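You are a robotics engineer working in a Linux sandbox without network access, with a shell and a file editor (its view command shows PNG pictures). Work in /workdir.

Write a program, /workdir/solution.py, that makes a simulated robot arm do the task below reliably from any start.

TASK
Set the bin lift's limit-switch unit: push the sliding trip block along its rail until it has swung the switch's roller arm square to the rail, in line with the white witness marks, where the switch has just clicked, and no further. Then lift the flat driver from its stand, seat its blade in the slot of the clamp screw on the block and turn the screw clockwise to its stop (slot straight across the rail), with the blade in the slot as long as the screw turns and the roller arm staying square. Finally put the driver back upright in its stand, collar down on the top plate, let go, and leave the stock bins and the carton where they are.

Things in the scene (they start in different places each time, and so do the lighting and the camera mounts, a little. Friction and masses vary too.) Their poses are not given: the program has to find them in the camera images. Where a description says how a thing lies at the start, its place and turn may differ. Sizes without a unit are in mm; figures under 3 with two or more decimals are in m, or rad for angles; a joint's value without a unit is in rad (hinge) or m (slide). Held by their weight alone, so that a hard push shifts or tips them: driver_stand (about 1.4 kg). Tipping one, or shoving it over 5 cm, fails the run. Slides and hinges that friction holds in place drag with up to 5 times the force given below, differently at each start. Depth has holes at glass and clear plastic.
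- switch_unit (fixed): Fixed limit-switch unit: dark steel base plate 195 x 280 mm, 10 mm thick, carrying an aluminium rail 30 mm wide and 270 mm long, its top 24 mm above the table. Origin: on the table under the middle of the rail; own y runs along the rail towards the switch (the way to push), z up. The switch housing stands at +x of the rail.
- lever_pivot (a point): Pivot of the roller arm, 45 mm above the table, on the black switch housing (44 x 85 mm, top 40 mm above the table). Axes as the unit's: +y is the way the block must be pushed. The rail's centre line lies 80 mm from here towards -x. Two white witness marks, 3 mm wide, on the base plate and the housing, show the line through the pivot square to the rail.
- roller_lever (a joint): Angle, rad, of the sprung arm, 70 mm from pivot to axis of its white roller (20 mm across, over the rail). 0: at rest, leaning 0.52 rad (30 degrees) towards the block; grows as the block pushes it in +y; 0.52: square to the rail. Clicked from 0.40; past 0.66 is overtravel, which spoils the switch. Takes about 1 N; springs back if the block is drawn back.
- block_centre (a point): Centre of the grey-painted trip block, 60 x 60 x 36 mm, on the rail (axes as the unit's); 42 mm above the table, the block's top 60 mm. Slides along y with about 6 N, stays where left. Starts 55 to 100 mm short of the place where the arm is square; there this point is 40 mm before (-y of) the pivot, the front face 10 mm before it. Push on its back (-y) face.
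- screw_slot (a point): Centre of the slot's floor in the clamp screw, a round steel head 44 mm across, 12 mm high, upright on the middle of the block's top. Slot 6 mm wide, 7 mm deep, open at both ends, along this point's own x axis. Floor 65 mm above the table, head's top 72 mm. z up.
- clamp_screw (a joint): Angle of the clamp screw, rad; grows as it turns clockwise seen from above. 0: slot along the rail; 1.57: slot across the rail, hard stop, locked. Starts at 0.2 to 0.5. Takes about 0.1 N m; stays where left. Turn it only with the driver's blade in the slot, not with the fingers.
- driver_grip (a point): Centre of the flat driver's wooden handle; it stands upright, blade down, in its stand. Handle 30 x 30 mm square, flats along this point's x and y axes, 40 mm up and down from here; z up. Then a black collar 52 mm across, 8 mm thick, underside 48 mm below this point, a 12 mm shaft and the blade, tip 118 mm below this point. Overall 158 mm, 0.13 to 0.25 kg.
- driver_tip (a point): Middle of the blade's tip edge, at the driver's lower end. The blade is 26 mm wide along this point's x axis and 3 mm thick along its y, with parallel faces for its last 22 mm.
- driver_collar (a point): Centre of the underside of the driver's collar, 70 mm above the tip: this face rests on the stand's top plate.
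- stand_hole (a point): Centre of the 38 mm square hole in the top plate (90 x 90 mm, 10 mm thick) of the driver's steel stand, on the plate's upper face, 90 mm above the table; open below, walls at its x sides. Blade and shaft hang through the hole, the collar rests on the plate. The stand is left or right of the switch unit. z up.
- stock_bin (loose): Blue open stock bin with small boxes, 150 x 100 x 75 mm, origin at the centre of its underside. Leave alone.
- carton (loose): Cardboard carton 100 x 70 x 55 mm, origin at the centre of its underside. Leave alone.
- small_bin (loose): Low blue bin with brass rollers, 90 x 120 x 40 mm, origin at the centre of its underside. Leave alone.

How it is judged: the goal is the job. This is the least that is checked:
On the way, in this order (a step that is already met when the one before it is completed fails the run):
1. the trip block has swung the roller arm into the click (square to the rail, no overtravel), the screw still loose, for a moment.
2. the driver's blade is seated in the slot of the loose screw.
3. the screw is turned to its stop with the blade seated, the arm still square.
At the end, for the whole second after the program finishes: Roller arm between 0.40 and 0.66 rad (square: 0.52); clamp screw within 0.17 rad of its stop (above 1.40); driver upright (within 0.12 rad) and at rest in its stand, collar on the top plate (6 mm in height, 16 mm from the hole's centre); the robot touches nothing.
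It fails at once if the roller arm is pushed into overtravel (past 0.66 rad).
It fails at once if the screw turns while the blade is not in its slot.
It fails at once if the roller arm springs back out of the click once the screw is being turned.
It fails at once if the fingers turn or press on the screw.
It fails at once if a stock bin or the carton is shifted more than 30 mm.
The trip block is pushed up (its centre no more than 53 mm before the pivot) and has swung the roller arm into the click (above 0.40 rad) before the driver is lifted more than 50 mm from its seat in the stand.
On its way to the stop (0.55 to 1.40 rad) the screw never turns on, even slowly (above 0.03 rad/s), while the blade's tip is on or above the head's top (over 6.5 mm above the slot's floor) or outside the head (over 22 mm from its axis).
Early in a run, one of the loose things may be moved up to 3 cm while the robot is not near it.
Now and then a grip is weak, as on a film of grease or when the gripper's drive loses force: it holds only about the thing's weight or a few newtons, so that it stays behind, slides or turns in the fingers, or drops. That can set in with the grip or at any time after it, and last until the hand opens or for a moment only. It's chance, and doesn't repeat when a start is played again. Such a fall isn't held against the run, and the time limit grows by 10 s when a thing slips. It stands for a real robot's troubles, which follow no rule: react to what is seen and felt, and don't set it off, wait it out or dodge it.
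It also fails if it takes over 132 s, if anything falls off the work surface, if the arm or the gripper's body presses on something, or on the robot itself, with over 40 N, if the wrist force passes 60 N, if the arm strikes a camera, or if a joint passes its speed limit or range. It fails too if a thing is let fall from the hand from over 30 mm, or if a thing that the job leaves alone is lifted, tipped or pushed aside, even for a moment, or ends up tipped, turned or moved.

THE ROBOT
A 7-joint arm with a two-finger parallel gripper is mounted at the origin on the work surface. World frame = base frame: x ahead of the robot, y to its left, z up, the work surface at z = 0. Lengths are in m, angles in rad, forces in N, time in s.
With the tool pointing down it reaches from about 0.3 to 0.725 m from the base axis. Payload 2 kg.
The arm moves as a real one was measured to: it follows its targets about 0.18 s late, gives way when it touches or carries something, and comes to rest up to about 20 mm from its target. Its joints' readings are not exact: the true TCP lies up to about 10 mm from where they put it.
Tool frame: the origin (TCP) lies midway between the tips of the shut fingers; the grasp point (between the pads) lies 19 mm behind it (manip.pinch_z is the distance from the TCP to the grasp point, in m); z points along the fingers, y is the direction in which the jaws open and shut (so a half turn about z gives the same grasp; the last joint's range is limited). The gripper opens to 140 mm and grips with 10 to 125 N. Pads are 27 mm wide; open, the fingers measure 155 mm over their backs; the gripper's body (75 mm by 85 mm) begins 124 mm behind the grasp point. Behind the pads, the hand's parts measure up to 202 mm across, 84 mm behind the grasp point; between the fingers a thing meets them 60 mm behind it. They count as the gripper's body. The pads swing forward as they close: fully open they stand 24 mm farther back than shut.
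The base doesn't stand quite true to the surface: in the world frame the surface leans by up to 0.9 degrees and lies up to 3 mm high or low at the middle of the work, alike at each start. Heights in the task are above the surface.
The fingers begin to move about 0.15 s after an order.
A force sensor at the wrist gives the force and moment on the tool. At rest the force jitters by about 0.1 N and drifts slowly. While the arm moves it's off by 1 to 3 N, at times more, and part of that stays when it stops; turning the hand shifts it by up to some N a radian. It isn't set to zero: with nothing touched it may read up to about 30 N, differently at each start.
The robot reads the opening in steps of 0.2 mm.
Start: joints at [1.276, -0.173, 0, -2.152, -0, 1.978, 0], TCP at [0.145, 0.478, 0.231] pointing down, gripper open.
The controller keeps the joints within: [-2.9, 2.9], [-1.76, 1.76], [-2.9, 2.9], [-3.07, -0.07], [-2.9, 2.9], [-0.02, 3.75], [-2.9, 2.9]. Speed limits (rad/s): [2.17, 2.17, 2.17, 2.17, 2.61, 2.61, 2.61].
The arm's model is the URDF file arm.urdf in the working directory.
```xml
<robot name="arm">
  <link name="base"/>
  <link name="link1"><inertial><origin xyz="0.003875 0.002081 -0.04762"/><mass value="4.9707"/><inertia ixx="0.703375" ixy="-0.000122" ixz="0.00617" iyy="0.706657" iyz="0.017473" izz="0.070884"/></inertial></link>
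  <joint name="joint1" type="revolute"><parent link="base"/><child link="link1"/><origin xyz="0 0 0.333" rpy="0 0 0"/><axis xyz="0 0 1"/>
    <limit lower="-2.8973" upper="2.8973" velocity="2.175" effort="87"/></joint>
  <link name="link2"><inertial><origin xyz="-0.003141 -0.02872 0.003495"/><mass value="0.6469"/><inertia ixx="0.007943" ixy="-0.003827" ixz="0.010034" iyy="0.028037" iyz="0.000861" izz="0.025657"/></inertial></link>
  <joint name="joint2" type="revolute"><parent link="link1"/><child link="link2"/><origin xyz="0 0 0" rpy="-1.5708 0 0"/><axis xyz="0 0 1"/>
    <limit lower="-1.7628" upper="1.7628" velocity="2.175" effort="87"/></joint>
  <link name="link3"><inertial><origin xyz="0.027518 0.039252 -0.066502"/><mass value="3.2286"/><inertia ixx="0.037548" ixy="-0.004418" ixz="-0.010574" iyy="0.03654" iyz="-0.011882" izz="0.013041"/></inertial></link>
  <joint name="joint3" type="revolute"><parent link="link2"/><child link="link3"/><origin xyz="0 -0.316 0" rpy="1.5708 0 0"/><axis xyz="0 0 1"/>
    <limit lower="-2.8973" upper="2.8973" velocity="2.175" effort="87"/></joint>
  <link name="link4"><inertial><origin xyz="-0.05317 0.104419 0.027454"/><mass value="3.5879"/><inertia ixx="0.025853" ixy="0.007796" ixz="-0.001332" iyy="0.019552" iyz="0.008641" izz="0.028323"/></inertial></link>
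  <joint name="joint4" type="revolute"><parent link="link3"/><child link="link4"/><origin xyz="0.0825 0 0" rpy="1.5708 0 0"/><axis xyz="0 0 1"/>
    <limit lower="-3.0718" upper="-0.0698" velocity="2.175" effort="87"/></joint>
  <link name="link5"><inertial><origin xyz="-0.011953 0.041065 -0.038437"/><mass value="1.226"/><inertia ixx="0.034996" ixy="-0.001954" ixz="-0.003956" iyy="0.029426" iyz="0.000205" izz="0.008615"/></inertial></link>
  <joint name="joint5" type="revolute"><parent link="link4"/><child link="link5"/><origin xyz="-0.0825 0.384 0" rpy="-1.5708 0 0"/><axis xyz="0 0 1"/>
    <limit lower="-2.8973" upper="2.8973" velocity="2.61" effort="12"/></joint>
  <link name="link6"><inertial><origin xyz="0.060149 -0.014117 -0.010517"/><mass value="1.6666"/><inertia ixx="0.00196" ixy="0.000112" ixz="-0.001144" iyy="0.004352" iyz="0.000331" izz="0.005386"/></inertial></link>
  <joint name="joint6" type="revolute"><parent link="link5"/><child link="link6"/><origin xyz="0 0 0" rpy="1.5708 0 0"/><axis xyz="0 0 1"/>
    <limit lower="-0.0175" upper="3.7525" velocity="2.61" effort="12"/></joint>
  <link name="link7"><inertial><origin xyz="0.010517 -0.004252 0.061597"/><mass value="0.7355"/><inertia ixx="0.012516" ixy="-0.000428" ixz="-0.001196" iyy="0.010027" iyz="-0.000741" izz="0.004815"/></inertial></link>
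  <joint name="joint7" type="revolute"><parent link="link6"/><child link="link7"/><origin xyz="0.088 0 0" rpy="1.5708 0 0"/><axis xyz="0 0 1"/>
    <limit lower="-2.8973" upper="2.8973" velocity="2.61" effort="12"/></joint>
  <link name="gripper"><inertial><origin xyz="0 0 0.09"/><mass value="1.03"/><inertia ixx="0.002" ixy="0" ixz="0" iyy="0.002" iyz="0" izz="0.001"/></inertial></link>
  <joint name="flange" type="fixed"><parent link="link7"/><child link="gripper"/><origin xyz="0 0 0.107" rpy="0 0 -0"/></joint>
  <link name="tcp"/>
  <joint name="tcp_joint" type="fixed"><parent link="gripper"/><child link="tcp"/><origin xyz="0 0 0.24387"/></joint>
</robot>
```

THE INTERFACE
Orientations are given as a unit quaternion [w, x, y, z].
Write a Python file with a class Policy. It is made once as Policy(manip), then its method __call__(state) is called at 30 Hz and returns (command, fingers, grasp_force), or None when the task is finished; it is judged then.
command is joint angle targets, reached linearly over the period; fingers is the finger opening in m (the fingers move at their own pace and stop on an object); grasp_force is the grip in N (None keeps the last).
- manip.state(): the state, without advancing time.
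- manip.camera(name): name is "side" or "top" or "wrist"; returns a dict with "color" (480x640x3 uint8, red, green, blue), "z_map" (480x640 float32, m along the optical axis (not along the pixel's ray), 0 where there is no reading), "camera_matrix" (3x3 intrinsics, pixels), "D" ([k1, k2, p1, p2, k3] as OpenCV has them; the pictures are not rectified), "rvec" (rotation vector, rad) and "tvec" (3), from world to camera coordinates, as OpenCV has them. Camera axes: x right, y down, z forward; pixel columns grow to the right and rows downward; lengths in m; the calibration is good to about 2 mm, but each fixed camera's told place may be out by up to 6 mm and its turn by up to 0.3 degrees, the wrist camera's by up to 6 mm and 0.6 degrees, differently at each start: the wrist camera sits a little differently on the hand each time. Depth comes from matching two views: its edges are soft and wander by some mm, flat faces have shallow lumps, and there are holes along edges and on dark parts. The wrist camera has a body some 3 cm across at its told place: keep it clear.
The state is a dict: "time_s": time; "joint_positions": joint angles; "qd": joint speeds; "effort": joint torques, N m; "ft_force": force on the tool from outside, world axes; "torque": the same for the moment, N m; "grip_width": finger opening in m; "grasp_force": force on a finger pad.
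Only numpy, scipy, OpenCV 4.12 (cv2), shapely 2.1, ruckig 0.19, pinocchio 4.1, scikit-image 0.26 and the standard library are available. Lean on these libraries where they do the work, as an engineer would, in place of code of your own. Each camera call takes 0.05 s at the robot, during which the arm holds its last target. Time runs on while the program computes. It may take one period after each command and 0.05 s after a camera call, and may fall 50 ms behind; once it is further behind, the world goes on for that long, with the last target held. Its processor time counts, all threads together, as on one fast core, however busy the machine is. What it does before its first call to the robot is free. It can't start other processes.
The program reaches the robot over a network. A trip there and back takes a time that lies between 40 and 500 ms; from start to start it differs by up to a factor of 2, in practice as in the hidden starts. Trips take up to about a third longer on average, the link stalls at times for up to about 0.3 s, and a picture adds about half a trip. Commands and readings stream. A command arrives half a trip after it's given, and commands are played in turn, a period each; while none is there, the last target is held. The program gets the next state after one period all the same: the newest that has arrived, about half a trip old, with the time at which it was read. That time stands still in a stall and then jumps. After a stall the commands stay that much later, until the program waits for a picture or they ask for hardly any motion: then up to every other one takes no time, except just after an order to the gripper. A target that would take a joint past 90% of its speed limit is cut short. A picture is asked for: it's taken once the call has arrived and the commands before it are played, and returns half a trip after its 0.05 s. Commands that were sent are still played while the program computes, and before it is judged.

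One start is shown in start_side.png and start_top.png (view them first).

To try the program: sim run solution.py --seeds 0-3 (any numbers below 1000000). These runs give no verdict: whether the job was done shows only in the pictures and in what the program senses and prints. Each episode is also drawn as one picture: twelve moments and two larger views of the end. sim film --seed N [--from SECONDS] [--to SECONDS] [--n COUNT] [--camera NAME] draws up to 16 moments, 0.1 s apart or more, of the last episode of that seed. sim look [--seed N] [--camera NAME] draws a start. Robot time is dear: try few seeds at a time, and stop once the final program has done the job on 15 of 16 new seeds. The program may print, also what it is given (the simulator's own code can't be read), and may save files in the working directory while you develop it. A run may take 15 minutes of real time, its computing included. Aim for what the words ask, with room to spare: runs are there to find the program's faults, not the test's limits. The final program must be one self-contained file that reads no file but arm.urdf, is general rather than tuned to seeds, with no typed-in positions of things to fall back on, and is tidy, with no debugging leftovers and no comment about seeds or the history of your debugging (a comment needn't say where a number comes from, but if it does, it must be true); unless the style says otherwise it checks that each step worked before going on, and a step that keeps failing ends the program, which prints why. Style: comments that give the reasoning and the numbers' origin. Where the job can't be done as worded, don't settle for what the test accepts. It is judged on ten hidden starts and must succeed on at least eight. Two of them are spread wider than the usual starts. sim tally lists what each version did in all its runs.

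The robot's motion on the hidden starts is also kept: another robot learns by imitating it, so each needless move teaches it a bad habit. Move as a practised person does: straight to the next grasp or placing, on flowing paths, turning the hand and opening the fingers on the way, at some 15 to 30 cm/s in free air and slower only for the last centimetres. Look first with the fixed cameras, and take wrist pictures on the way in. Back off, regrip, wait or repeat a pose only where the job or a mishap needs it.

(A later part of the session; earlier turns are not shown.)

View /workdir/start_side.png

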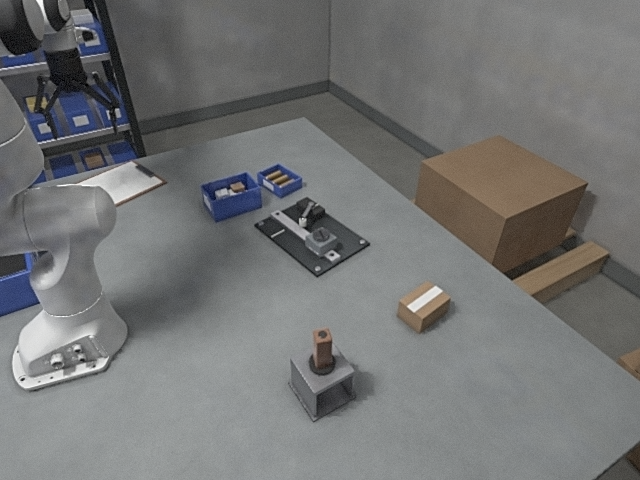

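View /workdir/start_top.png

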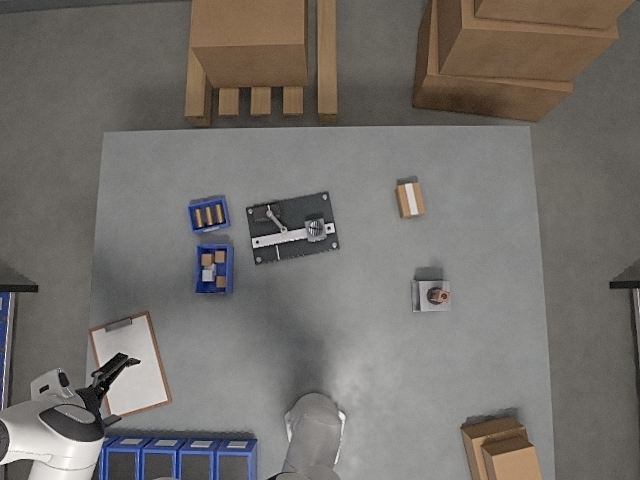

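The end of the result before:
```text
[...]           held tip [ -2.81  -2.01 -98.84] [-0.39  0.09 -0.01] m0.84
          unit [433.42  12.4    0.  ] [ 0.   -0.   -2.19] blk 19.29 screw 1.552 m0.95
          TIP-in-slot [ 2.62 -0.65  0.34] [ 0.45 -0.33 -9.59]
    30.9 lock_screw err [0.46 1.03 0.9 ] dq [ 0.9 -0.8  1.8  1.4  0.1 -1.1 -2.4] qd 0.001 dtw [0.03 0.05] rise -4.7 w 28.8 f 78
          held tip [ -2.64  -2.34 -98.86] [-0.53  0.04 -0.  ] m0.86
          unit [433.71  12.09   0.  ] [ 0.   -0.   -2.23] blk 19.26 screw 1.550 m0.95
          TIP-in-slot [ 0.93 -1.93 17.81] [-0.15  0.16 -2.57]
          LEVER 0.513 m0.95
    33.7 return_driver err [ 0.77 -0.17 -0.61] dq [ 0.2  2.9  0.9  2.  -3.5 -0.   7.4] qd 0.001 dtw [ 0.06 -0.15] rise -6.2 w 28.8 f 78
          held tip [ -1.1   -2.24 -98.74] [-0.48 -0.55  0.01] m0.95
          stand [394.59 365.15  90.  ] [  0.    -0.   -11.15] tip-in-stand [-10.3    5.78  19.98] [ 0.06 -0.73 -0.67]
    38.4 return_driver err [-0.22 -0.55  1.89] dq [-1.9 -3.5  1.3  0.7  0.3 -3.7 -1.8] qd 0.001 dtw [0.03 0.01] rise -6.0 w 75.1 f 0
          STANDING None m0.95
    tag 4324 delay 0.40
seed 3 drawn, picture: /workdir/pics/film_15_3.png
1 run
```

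View /workdir/pics/film_15_3.png

```bash
cd /workdir; cat > dev/show.py <<'E'
import sys,pickle; sys.path[:0]=['dev','.']
from solution import *; from plot import plot
log,pics=pickle.load(open('data/r%s.pkl'%sys.argv[1],'rb'))
if len(sys.argv)>3: log=[l for l in log if float(sys.argv[2])<l['time_s']<float(sys.argv[3])]; pics=[p for p in pics if 'state' in p and float(sys.argv[2])<p['state']['time_s']<float(sys.argv[3])]
g=lambda k:np.array([l[k] for l in log]); t=g('time_s'); A=Arm()
P=np.array([A.pose(q)[:3,3] for q in g('joint_positions')]);R=np.array([A.pose(q)[:3,3] for q in g('ref')])
V=np.array([length(A.jacobian(q)[:3]@d) for q,d in zip(g('joint_positions'),g('qd'))])
F=g('ft_force');M=g('torque')
plot([('x',[P[:,0],R[:,0]]),('y',[P[:,1],R[:,1]]),('z',[P[:,2],R[:,2]]),('v',[V]),('F',list((F-F[0]).T)),('M',list((M-M[0]).T[:2])),('Mz',[(M-M[0]).T[2]]),('w',[g('grip_width')*1e3,g('grasp_force')])],t,'pics/b.png',H=150,marks=[p['state']['time_s'] for p in pics if 'state' in p])
I=[cv2.putText(cv2.resize(p['color'][...,::-1],(480,360),interpolation=cv2.INTER_AREA),'%.1f'%p.get('state',{'time_s':0})['time_s'],(5,20),0,.7,(0,255,255),2) for p in pics][-16:]
I+=[I[0]*0]*(-len(I)%4); cv2.imwrite('pics/a.png',np.vstack([np.hstack(I[i:i+4]) for i in range(0,len(I),4)]))
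E
python3 dev/show.py 4324
```

View /workdir/pics/a.png

View /workdir/pics/b.png

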